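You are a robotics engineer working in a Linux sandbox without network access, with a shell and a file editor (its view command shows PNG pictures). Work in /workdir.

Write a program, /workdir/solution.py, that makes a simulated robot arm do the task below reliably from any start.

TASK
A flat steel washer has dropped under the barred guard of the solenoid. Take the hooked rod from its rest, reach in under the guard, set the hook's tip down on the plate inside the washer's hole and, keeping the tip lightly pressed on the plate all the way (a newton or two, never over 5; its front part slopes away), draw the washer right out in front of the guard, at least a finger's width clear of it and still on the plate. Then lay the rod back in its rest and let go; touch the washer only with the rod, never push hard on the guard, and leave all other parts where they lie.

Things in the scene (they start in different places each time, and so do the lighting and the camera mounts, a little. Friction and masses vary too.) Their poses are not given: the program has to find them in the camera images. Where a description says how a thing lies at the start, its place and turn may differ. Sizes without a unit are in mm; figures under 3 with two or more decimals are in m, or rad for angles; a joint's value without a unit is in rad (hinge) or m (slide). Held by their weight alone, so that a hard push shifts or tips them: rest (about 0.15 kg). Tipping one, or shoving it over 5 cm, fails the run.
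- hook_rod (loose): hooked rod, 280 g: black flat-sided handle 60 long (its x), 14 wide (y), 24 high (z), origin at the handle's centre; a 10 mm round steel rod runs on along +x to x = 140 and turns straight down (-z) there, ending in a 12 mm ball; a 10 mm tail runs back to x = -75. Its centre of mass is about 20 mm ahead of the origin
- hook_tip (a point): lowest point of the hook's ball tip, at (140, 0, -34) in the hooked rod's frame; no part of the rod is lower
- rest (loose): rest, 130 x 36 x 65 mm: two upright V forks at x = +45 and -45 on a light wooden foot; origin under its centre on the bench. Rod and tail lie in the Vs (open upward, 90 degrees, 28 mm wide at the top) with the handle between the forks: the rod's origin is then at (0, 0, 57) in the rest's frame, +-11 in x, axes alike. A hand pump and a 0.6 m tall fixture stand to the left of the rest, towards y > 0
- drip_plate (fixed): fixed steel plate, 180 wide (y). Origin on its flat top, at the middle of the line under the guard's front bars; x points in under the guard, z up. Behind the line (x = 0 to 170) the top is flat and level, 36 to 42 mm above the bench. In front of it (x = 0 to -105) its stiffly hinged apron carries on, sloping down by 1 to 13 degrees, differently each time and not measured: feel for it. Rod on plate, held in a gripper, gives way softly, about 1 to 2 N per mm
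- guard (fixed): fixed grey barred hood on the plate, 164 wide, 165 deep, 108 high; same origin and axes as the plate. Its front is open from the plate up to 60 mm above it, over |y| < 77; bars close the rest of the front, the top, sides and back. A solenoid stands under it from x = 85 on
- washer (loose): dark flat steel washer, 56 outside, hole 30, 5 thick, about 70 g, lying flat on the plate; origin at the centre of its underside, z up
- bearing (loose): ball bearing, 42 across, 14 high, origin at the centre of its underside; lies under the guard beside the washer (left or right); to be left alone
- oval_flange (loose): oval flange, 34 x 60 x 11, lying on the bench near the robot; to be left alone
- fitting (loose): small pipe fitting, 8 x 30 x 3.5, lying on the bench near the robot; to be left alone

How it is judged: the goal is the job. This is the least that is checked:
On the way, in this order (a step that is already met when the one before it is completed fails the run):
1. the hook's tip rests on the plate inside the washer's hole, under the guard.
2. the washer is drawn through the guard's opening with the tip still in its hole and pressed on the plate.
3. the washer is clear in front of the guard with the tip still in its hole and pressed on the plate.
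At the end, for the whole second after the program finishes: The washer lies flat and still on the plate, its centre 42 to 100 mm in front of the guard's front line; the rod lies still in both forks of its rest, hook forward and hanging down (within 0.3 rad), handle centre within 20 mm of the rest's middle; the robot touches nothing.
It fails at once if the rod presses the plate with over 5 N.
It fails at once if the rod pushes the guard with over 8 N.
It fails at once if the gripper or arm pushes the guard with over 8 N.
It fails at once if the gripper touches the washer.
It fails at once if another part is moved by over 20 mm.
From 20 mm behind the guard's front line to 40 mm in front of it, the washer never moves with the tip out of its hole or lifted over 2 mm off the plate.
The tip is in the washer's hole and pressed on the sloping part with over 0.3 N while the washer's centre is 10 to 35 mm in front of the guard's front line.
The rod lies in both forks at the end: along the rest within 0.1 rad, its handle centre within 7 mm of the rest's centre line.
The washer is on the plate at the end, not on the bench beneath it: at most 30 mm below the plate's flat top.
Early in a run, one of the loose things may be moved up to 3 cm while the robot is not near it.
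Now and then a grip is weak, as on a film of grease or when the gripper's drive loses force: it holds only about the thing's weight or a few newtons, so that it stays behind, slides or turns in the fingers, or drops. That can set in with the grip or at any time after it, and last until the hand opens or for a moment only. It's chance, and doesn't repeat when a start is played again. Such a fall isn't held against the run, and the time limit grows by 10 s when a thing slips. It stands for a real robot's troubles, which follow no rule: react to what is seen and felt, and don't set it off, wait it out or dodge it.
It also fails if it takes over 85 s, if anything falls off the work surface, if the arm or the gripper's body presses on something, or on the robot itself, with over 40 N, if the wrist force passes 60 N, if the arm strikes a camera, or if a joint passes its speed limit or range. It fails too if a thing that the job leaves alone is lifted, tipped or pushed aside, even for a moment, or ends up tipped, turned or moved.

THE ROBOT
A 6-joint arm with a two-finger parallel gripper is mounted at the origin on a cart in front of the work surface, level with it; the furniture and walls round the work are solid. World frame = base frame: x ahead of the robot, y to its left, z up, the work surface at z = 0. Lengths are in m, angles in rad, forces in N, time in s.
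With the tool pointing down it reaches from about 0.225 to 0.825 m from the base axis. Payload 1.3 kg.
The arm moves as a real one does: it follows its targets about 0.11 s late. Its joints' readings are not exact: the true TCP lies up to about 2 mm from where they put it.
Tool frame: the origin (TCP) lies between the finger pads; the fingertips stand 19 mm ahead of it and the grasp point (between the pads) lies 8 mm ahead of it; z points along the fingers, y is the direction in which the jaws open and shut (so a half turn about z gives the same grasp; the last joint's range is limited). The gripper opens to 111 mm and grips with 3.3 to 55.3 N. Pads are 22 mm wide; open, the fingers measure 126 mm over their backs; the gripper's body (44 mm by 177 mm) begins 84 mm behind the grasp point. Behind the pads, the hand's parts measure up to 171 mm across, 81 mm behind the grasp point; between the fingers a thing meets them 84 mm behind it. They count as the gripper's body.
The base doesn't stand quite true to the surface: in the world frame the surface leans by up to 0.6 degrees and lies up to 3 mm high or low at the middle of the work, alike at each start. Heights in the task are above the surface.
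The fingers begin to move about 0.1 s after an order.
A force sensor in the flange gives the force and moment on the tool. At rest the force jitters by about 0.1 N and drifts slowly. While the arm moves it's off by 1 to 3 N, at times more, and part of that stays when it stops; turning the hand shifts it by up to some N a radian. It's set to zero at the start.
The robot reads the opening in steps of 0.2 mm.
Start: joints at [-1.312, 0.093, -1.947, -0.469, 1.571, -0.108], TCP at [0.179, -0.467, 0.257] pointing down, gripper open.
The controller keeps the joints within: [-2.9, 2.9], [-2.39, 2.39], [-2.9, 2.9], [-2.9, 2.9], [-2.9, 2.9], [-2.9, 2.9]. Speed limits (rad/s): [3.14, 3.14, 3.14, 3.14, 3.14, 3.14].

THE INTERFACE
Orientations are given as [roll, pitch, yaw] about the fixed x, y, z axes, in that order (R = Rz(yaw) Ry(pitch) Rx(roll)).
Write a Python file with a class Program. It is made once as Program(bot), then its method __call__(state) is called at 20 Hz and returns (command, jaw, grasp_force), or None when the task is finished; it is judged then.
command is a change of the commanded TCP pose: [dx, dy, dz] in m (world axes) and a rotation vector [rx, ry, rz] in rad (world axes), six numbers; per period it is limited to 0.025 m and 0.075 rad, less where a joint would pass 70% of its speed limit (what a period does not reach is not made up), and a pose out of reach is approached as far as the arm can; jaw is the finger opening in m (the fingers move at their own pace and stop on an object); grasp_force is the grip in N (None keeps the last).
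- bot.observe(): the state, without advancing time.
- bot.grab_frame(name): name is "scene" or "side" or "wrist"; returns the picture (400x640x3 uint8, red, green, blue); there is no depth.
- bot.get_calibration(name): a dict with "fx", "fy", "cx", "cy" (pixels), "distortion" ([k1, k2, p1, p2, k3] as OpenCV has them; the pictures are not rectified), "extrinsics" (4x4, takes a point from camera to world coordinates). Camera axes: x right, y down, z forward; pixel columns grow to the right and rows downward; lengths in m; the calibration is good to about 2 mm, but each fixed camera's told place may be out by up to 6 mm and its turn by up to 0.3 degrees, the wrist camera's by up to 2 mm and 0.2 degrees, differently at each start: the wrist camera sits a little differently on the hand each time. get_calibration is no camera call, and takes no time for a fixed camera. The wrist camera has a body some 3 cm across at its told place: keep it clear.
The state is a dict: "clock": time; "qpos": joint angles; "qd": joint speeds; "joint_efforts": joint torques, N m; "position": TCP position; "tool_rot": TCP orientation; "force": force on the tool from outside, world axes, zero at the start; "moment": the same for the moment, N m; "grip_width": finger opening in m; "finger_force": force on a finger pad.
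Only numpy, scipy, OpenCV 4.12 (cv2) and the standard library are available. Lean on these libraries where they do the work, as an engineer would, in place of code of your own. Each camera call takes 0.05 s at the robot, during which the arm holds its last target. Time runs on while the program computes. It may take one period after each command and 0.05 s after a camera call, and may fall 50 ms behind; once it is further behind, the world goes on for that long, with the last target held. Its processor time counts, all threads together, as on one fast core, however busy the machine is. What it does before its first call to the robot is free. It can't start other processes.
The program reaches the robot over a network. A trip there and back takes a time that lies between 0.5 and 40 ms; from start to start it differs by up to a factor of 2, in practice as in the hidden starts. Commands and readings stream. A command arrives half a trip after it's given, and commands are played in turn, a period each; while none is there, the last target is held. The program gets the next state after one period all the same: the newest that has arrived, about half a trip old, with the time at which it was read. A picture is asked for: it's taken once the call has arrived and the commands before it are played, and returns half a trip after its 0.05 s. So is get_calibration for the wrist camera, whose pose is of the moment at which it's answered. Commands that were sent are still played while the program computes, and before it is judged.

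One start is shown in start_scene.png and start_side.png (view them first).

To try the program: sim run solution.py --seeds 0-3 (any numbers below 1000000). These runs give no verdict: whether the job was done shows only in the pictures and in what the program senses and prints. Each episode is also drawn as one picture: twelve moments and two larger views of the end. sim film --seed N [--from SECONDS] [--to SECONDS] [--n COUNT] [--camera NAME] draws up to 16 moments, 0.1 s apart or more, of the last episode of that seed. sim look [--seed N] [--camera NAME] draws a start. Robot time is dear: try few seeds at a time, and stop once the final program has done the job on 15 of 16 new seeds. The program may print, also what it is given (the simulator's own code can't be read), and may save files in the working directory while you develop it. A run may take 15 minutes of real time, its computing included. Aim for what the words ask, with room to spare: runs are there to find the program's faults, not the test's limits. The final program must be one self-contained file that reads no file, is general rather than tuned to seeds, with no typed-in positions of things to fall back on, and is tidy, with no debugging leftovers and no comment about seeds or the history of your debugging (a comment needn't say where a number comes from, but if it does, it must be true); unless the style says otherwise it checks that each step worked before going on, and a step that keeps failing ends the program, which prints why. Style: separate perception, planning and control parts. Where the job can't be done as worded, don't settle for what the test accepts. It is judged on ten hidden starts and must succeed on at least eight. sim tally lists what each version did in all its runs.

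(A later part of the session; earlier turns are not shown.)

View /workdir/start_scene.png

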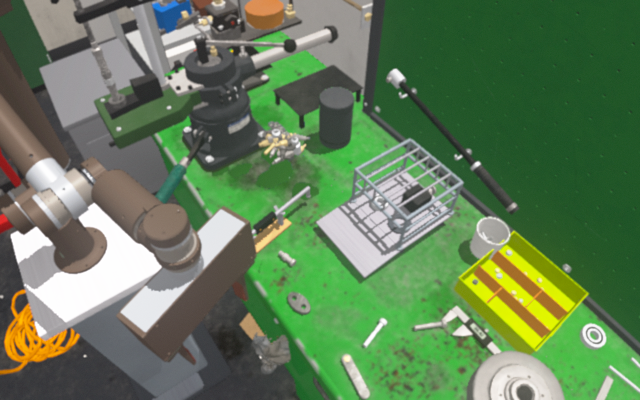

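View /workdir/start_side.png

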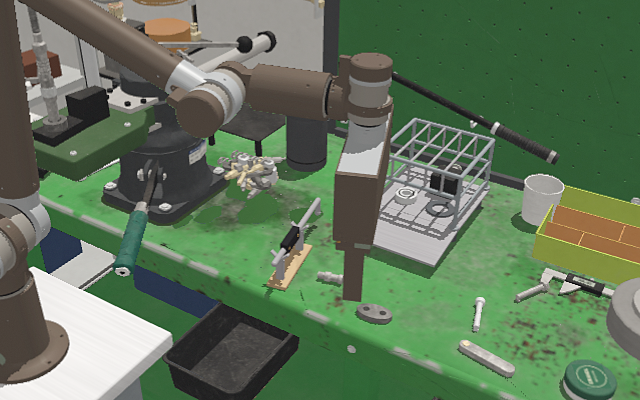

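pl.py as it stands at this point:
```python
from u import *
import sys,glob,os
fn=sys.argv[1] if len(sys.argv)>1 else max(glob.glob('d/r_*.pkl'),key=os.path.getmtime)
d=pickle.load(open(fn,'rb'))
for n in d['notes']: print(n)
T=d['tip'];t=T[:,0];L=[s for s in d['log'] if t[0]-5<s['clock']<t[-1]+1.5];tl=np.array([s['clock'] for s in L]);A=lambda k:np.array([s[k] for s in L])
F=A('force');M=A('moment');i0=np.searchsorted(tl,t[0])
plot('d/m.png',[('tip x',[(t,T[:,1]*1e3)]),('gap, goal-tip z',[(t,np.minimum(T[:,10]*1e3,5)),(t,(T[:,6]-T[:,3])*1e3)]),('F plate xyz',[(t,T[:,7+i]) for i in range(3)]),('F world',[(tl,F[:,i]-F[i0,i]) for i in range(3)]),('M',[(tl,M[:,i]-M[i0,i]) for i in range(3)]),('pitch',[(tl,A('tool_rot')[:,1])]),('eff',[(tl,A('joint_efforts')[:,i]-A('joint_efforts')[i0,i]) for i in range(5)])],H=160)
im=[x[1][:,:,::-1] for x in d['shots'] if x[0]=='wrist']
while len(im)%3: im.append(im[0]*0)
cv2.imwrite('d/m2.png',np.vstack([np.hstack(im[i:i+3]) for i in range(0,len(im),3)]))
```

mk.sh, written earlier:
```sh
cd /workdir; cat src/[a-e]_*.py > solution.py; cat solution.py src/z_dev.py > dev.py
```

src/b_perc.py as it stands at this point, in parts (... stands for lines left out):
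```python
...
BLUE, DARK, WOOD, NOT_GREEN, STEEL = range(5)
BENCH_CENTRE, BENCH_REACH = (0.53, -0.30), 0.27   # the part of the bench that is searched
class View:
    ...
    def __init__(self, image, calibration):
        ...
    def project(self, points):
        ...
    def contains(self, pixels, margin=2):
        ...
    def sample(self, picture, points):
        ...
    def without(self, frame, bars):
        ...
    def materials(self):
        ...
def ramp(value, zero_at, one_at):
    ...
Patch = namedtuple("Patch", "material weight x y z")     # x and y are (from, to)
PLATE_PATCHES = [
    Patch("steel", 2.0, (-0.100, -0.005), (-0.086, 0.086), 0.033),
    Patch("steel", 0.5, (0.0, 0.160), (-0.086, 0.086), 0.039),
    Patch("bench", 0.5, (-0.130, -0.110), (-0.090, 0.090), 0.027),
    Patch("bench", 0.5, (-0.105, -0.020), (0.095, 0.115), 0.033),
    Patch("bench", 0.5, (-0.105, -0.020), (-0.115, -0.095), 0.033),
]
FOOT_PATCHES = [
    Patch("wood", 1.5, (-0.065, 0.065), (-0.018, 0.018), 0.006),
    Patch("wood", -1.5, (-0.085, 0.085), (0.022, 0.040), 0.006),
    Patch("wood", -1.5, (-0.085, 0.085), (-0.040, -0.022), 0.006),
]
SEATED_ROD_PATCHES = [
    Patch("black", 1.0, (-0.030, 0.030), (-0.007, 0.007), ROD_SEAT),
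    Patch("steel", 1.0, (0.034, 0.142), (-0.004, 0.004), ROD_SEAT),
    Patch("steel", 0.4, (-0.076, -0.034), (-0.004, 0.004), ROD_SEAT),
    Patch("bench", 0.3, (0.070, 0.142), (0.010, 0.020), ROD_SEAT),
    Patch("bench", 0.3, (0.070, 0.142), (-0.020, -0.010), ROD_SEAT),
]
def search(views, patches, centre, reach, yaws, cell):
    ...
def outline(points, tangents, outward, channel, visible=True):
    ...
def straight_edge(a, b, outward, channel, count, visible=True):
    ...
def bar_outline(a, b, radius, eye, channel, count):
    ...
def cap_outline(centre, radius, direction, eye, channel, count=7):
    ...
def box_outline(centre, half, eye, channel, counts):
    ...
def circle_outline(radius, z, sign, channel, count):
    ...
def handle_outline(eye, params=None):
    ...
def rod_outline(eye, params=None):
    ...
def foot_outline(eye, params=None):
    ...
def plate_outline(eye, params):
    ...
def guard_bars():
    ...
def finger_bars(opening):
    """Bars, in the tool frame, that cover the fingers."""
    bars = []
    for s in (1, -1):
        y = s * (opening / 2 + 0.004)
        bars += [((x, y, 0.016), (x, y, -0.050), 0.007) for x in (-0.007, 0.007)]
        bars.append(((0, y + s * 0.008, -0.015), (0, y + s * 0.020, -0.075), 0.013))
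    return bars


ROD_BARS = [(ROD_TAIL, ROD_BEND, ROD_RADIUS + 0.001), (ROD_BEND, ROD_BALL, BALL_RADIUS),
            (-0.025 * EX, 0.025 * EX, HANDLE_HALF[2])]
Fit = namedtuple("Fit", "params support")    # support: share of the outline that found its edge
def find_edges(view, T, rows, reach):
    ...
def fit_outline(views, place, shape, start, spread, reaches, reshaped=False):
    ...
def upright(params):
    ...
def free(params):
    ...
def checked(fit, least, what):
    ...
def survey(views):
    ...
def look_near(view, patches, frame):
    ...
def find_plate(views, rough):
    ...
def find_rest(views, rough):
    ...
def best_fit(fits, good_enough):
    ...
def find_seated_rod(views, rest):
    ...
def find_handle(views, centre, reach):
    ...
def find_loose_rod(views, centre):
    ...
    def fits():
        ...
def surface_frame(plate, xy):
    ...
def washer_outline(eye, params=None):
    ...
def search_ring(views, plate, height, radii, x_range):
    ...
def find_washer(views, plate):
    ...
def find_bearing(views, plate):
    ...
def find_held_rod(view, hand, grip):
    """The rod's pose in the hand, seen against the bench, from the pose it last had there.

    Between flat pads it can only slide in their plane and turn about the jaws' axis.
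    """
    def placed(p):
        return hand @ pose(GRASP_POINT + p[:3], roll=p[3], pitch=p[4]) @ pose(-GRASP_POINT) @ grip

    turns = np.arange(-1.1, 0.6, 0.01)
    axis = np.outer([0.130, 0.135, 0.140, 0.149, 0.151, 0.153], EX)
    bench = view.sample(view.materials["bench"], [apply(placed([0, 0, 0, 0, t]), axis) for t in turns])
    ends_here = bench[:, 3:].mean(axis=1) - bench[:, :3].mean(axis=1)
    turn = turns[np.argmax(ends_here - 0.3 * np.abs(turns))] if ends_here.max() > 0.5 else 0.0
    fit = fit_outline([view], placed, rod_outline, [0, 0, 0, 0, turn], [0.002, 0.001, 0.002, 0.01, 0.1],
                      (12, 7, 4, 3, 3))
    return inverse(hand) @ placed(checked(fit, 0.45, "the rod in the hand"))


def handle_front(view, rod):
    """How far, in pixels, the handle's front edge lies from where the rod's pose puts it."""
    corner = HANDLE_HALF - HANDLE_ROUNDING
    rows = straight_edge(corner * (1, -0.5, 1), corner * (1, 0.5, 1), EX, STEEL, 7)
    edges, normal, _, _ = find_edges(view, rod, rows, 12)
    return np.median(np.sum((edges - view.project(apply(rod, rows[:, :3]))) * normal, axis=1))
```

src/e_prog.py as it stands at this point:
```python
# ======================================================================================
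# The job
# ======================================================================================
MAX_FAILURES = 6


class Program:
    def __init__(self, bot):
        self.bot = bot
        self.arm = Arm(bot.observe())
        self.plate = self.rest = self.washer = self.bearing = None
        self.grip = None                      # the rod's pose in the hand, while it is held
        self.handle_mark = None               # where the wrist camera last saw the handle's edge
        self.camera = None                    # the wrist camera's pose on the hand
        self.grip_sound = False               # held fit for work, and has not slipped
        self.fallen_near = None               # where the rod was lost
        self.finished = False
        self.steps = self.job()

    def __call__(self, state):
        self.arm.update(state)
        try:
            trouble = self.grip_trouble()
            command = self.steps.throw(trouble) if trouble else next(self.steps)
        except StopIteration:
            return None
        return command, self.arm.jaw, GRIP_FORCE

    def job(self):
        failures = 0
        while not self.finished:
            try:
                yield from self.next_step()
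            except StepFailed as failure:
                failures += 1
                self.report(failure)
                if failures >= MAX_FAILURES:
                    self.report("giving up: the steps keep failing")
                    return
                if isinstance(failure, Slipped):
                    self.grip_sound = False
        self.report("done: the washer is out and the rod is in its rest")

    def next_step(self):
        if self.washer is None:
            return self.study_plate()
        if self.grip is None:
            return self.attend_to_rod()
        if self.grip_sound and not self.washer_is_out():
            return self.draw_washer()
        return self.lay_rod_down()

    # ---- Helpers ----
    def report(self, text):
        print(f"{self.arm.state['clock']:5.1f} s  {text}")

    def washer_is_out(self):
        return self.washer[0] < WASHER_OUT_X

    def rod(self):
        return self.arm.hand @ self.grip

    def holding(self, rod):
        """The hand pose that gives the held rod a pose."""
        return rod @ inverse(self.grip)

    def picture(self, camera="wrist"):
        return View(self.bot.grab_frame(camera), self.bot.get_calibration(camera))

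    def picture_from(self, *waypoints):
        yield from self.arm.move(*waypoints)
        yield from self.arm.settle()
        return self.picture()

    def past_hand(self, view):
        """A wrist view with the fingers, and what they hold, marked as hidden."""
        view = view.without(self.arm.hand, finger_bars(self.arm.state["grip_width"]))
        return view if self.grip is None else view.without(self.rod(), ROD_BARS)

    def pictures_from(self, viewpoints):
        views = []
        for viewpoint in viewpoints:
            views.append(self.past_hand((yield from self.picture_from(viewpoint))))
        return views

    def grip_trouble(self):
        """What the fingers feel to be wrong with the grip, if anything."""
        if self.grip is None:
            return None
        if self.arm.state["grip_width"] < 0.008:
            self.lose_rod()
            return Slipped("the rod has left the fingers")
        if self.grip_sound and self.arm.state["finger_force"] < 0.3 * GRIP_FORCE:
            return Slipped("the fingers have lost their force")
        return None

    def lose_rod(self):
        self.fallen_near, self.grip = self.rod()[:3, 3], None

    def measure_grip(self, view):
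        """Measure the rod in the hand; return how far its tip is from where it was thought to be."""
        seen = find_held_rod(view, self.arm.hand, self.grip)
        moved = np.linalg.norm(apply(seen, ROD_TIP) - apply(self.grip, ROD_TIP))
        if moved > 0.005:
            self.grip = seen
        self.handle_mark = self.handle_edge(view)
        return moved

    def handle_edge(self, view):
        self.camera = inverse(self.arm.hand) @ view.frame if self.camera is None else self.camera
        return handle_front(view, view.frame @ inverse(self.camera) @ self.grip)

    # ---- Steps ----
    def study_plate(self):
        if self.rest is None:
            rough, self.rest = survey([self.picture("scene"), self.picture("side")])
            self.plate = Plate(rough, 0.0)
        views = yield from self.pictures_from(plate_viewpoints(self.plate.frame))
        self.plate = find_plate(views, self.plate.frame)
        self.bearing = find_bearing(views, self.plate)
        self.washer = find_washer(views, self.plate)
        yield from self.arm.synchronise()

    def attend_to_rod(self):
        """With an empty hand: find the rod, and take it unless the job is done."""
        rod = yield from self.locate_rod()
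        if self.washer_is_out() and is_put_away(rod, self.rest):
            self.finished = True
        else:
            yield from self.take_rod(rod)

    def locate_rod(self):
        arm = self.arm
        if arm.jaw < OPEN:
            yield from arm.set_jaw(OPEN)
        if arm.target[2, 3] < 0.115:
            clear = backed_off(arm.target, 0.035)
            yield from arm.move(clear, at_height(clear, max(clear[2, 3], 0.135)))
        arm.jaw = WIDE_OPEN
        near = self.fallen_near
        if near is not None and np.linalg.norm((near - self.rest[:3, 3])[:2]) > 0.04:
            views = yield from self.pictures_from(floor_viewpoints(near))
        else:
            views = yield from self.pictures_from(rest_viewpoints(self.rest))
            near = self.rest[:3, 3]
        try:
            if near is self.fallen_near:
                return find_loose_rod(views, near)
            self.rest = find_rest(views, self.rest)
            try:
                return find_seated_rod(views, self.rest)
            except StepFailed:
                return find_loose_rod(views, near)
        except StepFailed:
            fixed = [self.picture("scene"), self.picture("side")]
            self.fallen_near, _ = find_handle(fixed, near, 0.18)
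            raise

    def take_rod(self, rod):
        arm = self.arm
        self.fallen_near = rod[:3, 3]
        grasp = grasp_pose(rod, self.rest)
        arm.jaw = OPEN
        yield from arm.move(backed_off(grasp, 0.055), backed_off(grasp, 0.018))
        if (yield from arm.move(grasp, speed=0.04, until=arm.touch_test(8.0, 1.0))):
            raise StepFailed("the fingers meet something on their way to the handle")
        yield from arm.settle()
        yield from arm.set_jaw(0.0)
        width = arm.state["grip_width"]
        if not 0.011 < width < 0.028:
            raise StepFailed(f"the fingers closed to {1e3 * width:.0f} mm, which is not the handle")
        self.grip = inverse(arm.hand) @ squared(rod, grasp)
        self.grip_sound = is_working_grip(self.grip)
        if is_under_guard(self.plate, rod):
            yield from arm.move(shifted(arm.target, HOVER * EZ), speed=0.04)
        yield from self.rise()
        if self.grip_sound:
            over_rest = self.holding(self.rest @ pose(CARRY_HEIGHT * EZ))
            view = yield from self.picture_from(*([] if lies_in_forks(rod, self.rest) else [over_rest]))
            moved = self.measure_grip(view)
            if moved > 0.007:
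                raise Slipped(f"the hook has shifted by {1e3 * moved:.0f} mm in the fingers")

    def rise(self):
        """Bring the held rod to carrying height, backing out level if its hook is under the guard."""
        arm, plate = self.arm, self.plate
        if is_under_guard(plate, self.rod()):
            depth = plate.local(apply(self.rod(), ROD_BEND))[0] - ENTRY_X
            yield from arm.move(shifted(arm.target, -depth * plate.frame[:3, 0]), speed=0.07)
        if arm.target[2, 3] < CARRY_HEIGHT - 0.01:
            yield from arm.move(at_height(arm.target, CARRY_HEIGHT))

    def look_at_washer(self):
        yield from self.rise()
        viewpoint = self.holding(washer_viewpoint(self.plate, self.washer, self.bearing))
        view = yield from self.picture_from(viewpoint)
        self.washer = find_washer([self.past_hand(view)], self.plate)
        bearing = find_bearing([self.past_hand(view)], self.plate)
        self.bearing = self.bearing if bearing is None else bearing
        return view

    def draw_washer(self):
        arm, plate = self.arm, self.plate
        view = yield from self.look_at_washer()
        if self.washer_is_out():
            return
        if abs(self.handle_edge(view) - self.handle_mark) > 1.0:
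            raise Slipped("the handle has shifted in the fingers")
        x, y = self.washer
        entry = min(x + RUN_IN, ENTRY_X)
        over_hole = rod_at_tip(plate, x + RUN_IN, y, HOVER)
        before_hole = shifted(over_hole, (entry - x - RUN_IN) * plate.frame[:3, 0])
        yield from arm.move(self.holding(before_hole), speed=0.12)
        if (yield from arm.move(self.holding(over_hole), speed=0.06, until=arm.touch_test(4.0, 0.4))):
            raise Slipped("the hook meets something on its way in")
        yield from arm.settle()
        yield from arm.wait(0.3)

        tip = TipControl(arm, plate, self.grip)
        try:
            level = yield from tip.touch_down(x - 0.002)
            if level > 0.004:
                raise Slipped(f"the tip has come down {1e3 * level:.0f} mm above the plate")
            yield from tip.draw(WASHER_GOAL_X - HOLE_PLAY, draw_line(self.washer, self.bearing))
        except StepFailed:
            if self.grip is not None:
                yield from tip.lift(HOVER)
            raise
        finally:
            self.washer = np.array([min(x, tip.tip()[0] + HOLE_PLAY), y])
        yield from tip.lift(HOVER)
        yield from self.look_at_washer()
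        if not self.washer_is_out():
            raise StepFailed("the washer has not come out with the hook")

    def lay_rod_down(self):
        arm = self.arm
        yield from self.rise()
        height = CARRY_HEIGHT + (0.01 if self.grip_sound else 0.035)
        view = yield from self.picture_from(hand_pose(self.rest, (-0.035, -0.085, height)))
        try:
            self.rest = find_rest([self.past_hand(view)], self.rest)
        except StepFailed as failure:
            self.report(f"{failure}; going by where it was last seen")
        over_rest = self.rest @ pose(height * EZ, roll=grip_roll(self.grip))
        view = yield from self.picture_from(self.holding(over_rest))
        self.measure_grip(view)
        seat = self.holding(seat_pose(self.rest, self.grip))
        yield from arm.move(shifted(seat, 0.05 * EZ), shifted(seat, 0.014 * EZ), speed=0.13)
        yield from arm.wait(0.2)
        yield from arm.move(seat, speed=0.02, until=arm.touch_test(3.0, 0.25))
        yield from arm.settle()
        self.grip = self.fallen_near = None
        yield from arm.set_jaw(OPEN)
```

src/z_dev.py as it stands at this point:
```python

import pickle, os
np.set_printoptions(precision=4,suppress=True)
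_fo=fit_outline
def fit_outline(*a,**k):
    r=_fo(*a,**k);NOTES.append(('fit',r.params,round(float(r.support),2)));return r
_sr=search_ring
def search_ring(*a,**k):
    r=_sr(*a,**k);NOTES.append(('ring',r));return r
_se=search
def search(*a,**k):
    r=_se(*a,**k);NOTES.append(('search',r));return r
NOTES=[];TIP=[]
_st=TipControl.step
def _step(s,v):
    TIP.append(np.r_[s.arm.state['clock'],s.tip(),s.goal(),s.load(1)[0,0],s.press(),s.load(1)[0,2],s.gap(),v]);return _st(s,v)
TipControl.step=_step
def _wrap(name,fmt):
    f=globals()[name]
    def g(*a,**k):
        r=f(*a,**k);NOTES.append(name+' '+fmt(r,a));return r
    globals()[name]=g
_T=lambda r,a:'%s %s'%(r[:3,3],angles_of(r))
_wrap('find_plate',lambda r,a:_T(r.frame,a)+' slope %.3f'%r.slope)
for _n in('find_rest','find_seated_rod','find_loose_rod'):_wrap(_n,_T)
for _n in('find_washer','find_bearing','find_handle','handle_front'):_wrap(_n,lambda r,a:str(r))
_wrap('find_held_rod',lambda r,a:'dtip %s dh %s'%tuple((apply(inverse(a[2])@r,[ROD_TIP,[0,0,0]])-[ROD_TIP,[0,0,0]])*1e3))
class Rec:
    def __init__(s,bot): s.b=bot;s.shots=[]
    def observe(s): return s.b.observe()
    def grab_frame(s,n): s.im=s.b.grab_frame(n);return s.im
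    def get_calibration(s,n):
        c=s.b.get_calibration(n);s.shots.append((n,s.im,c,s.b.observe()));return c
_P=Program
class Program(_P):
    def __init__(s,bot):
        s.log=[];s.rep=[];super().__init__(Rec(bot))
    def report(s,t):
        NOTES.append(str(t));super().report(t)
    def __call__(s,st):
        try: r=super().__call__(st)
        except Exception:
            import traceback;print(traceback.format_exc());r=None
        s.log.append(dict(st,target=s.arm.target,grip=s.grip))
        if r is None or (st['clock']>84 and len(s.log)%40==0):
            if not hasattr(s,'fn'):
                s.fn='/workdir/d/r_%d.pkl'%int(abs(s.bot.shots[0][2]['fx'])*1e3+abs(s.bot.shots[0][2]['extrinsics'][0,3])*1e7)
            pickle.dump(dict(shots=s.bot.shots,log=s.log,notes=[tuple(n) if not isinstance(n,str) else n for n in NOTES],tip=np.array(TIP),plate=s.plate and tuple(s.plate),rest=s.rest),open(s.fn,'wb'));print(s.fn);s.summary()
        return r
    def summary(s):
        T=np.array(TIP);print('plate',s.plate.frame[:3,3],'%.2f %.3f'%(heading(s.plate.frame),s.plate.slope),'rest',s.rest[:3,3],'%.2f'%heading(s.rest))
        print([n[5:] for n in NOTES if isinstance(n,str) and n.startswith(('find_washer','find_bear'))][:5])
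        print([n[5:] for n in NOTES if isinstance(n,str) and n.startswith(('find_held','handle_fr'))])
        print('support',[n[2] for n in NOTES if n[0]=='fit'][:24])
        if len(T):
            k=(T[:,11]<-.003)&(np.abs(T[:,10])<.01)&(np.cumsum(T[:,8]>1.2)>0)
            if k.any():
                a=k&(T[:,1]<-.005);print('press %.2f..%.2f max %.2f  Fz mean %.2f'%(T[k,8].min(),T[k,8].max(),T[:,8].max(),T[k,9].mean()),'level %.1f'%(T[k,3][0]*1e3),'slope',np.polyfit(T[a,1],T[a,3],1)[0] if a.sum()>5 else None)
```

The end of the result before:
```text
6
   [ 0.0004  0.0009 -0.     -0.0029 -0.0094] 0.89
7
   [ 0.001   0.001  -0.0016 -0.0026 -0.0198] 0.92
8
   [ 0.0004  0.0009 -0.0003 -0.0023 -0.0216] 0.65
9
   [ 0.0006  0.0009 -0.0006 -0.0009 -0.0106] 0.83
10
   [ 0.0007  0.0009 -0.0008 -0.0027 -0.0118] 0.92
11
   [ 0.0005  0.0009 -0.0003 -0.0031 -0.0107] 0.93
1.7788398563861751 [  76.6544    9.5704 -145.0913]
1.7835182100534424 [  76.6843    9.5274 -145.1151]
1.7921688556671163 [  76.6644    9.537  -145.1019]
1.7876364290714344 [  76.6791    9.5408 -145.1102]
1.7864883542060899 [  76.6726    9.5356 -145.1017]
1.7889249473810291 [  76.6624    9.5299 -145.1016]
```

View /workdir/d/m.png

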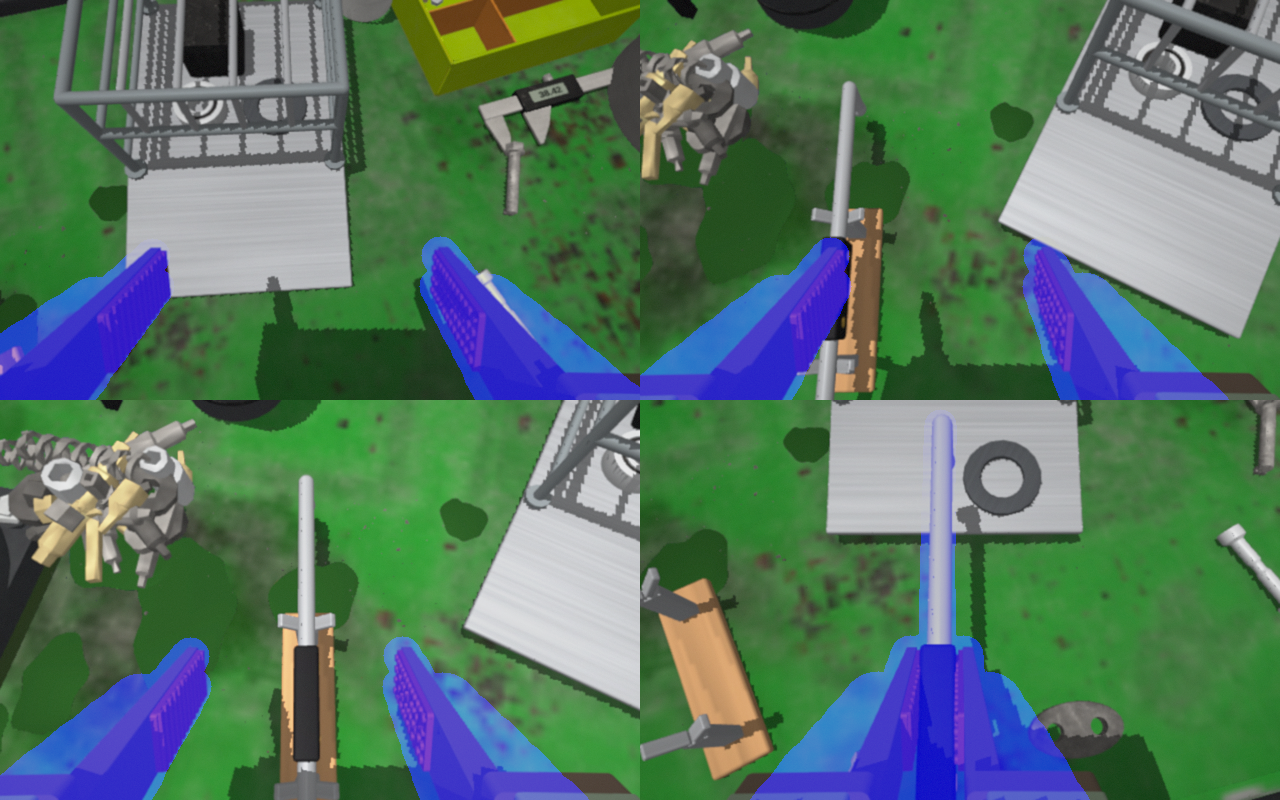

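```bash
cd /workdir; cat > ed.py <<'E'
def edit(p,pairs):
    b=open('/workdir/src/'+p).read()
    for o,n in pairs:
        if isinstance(o,tuple):
            i=b.index(o[0]);j=b.index(o[1],i) if o[1] else len(b);b=b[:i]+n+b[j:]
        else:
            assert o in b,o
            b=b.replace(o,n)
    open('/workdir/src/'+p,'w').write(b)
E
python3 - <<'E'
from ed import edit
edit('b_perc.py',[
("((0, y + s * 0.008, -0.015), (0, y + s * 0.020, -0.075), 0.013)","((0, y + s * 0.004, -0.020), (0, y + s * 0.014, -0.075), 0.010)"),
('''    """The rod's pose in the hand, seen against the bench, from the pose it last had there.
''','''    """The rod's pose in the hand, and whether its end showed clearly against the bench.
'''),
("    turn = turns[np.argmax(ends_here - 0.3 * np.abs(turns))] if ends_here.max() > 0.5 else 0.0\n",
 "    clear = ends_here.max() > 0.7\n    turn = turns[np.argmax(ends_here - 0.3 * np.abs(turns))] if clear else 0.0\n"),
('"the rod in the hand"))','"the rod in the hand")), clear'),
(("def handle_front",None),'''class HandleMark:
    """Where the handle's front edge lay in the wrist picture when the mark was made."""

    def __init__(self, view, rod):
        self.rod_in_camera = inverse(view.frame) @ rod
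        eye = apply(inverse(rod), view.eye)
        facing = 1 + np.argmax(np.abs(eye[1:]))
        middle, along = HANDLE_HALF * (EX + np.sign(eye[facing]) * np.eye(3)[facing]), np.eye(3)[3 - facing]
        self.rows = straight_edge(middle - 0.003 * along, middle + 0.003 * along, EX, STEEL, 7)
        self.pixels = self.edge(view)

    def edge(self, view):
        return find_edges(view, view.frame @ self.rod_in_camera, self.rows, 14)[0]

    def has_moved(self, view):
        return np.median(np.linalg.norm(self.edge(view) - self.pixels, axis=1)) > 0.7


'''),
])
edit('e_prog.py',[
("        self.camera = None                    # the wrist camera's pose on the hand\n",""),
("self.handle_mark = None               # where the wrist camera last saw the handle's edge","self.mark = None                      # shows whether the handle moves in the fingers"),
(("    def measure_grip","    # ---- Steps"),'''    def check_grip(self, view):
        if self.mark.has_moved(view):
            raise Slipped("the handle has shifted in the fingers")

    def measure_grip(self, view):
        """Correct the rod's pose in the hand if a view over the bench shows that it has changed."""
        seen, clear = find_held_rod(view, self.arm.hand, self.grip)
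        moved = np.linalg.norm(apply(seen, ROD_TIP) - apply(self.grip, ROD_TIP))
        if self.mark.has_moved(view) or (clear and moved > 0.004):
            self.grip, self.mark = seen, HandleMark(view, self.arm.hand @ seen)
            self.grip_sound = self.grip_sound and is_working_grip(seen)

'''),
("        self.grip_sound = is_working_grip(self.grip)\n","        self.grip_sound = is_working_grip(self.grip)\n        self.mark = HandleMark(self.picture(), self.rod())\n"),
(("            moved = self.measure_grip(view)","    def rise"),"            self.check_grip(view)\n            self.measure_grip(view)\n\n"),
(("        if abs(self.handle_edge","        x, y = self.washer"),"        self.check_grip(view)\n"),
])
edit('z_dev.py',[(",'handle_front')",")"),("lambda r,a:'dtip %s dh %s'%tuple((apply(inverse(a[2])@r,[ROD_TIP,[0,0,0]])-[ROD_TIP,[0,0,0]])*1e3))",
"""lambda r,a:str(r[1])+' dtip %s dh %s'%tuple(((apply(inverse(a[2])@r[0],[ROD_TIP,[0,0,0]])-[ROD_TIP,[0,0,0]])*1e3).round(1)))
_hm=HandleMark.has_moved
def _h(s,v):
    NOTES.append('handle_fr %.2f'%np.median(np.linalg.norm(s.edge(v)-s.pixels,axis=1)));return _hm(s,v)
HandleMark.has_moved=_h""")])
E
sh mk.sh; time sim run dev.py --seeds 1-4
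```

```text
seed 1: ran (53.63 s, 0.56 s of it while the program computed)
  peaks (forces smoothed over 0.04 s; joint_speed as a share of its limit): {'wrist_N': 4.05, 'joint_speed': 0.2}
  printed:
      9.7 s  the fingers have lost their force
     42.9 s  the washer is not to be seen on the plate
     52.1 s  done: the washer is out and the rod is in its rest
    /workdir/d/r_2078100.pkl
    plate [ 0.6096 -0.3308  0.0369] 0.03 0.246 rest [ 0.4797 -0.1565  0.0023] 0.34
    ['bearing [ 0.042  -0.0345]', 'washer [0.0457 0.0373]', 'washer [0.044  0.0372]', 'bearing [ 0.042 -0.033]']
    ['held_rod False dtip [ 0.6  0.6 -4. ] dh [ 0.3  1.1 -5.4]', 'e_fr 1.20', 'e_fr 0.01', 'held_rod False dtip [0.7 0.7 0.4] dh [ 0.4  1.1 -0.9]', 'e_fr 0.01', 'e_fr 0.02', 'held_rod False dtip [-0.1  0.7 -0.6] dh [-0.1  1.1 -0.6]', 'e_fr 0.01']
    support [0.89, 0.67, 0.72, 0.88, 0.9, 0.89, 0.73, 0.9, 0.87, 0.58, 0.89, 0.89, 0.7, 0.9]
    press 1.34..1.87 max 1.87  Fz mean 1.98 level -2.1 slope 0.21550794696947584
seed 2: ran (42.59 s, 0.59 s of it while the program computed)
  peaks (forces smoothed over 0.04 s; joint_speed as a share of its limit): {'wrist_N': 4.03, 'joint_speed': 0.27}
  printed:
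     41.0 s  done: the washer is out and the rod is in its rest
    /workdir/d/r_1869787.pkl
    plate [ 0.5994 -0.3752  0.0426] -0.23 0.109 rest [ 0.5079 -0.1345  0.0014] 0.14
    ['bearing [0.0435 0.036 ]', 'washer [ 0.0529 -0.0321]', 'washer [ 0.0535 -0.0329]', 'bearing [0.045  0.0345]', 'washer [-0.0652 -0.0345]']
    ['e_fr 0.01', 'held_rod True dtip [ 0.5 -0.8 -0.2] dh [ 0.4 -0.1 -0.2]', 'e_fr 0.01', 'e_fr 0.03', 'held_rod True dtip [ 0.5 -0.6 -0.5] dh [ 0.6 -0.1 -0.3]', 'e_fr 0.00']
    support [0.88, 0.7, 0.71, 0.8, 0.75, 0.8, 0.53, 0.44, 0.39, 0.44, 0.81, 0.65, 0.6, 0.87, 0.81, 0.72, 0.79, 0.76, 0.76, 0.52, 0.43, 0.4, 0.43]
    press 1.41..1.91 max 1.91  Fz mean 1.64 level -4.2 slope 0.03842473685172588
seed 3: ran (40.6 s, 0.4 s of it while the program computed)
  peaks (forces smoothed over 0.04 s; joint_speed as a share of its limit): {'wrist_N': 4.06, 'joint_speed': 0.22}
  printed:
     39.1 s  done: the washer is out and the rod is in its rest
    /workdir/d/r_1965352.pkl
    plate [ 0.5932 -0.3784  0.041 ] -0.08 0.185 rest [ 0.5011 -0.1417  0.0024] 0.32
    ['bearing [ 0.045  -0.0315]', 'washer [0.0479 0.0352]', 'washer [0.0467 0.0339]', 'bearing [ 0.045  -0.0315]', 'washer [-0.0832  0.0332]']
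    ['e_fr 0.03', 'held_rod False dtip [-0.2 -0.8 -0.2] dh [ 0.2 -0.4  1.3]', 'e_fr 0.03', 'e_fr 0.04', 'held_rod False dtip [-0.4 -0.6 -0.7] dh [ 0.  -0.2  1.1]', 'e_fr 0.03']
    support [0.89, 0.75, 0.72, 0.94, 0.89, 0.47, 0.76, 0.87, 0.89, 0.73, 0.91]
    press 1.31..1.92 max 1.92  Fz mean 1.88 level -0.2 slope 0.16098962124463229
seed 4: ran (40.69 s, 0.49 s of it while the program computed)
  peaks (forces smoothed over 0.04 s; joint_speed as a share of its limit): {'wrist_N': 4.08, 'joint_speed': 0.35}
  printed:
     39.1 s  done: the washer is out and the rod is in its rest
    /workdir/d/r_2030327.pkl
    plate [ 0.6291 -0.361   0.0406] -0.23 0.096 rest [ 0.4634 -0.234  -0.0001] 0.20
    ['bearing [ 0.054 -0.03 ]', 'washer [0.0474 0.0367]', 'washer [0.0464 0.0355]', 'bearing [ 0.0525 -0.03  ]', 'washer [-0.064   0.0352]']
    ['e_fr 0.02', 'held_rod True dtip [ 0.3 -1.1 -0.7] dh [ 0.5 -0.4  0.1]', 'e_fr 0.02', 'e_fr 0.04', 'held_rod True dtip [-0.1 -0.7 -1.9] dh [ 0.2 -0.1 -0.5]', 'e_fr 0.02']
    support [0.89, 0.74, 0.73, 0.86, 0.87, 0.49, 0.7, 0.89, 0.89, 0.73, 0.9]
    press 1.40..1.88 max 1.88  Fz mean 1.63 level -0.5 slope 0.06318761924339035
seed 1 drawn, picture: /workdir/pics/film_11_1.png
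seed 2 drawn, picture: /workdir/pics/film_11_2.png
seed 3 drawn, picture: /workdir/pics/film_11_3.png
seed 4 drawn, picture: /workdir/pics/film_11_4.png
4 run

real	1m10.191s
user	0m0.038s
sys	0m0.013s
```

View /workdir/pics/film_11_1.png

```bash
cd /workdir; sim film --seed 3 --from 22 --to 31 --n 16 --camera wrist; sim film --seed 1 --from 35 --to 43.5 --n 16 --camera wrist; python3 pl.py d/r_1965352.pkl | tail -22
```

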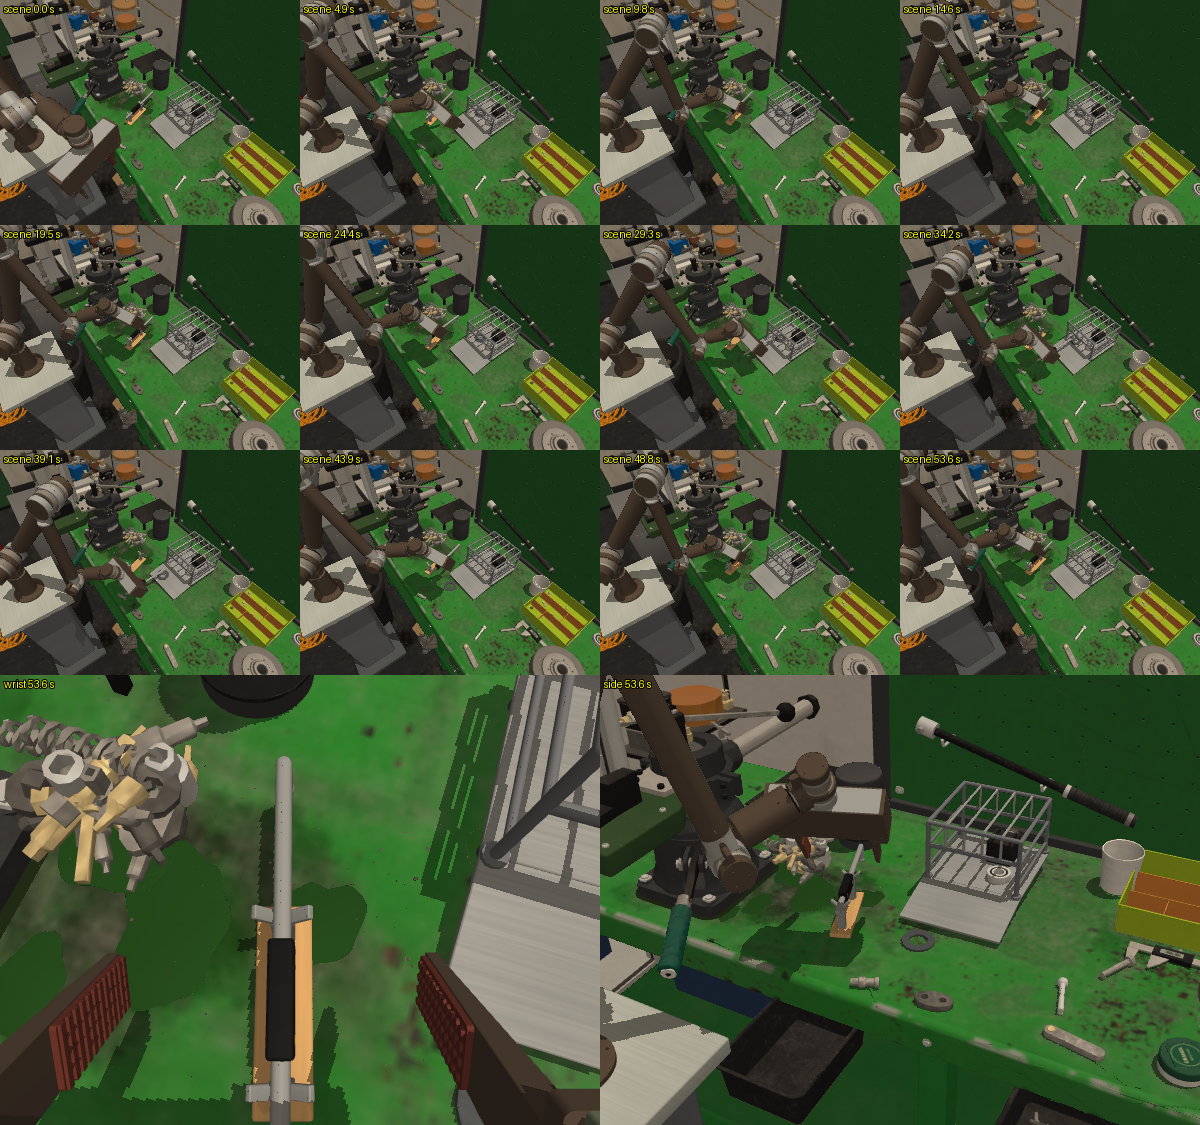

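```text
picture: /workdir/pics/part_0_3.png
picture: /workdir/pics/part_1_1.png
find_washer [0.0467 0.0339]
('ring', (array([ 0.045 , -0.0315]), 0.5352622270584106))
find_bearing [ 0.045  -0.0315]
handle_fr 0.04
('ring', (array([-0.085,  0.033]), 0.5242612361907959))
('fit', array([-0.0832,  0.0332]), 0.76)
find_washer [-0.0832  0.0332]
('ring', (array([0.0045, 0.063 ]), 0.2650948166847229))
find_bearing None
('search', (array([ 0.501 , -0.142 ,  0.3184]), 0.8292783896128336))
('fit', array([ 0.5016, -0.142 ,  0.0037,  0.3216]), 0.87)
find_rest [ 0.5016 -0.142   0.0037] [0.     0.     0.3216]
('fit', array([ 0.0005,  0.0002, -0.0007, -0.0043, -0.0125]), 0.89)
find_held_rod False dtip [-0.4 -0.6 -0.7] dh [ 0.  -0.2  1.1]
handle_fr 0.03
('search', (array([ 0.5016, -0.142 ,  0.3216]), 0.43293285369873047))
('fit', array([ 0.5011, -0.1417,  0.0024,  0.3223]), 0.73)
find_rest [ 0.5011 -0.1417  0.0024] [0.     0.     0.3223]
('search', (array([ 0.5041, -0.1417,  0.3223]), 0.6291041374206543))
('fit', array([ 0.5016, -0.1421,  0.058 ,  0.3216,  0.0002, -0.0314]), 0.91)
find_seated_rod [ 0.5016 -0.1421  0.058 ] [-0.0314  0.0002  0.3216]
done: the washer is out and the rod is in its rest
```

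View /workdir/pics/part_1_1.png

View /workdir/pics/part_0_3.png

View /workdir/d/m.png

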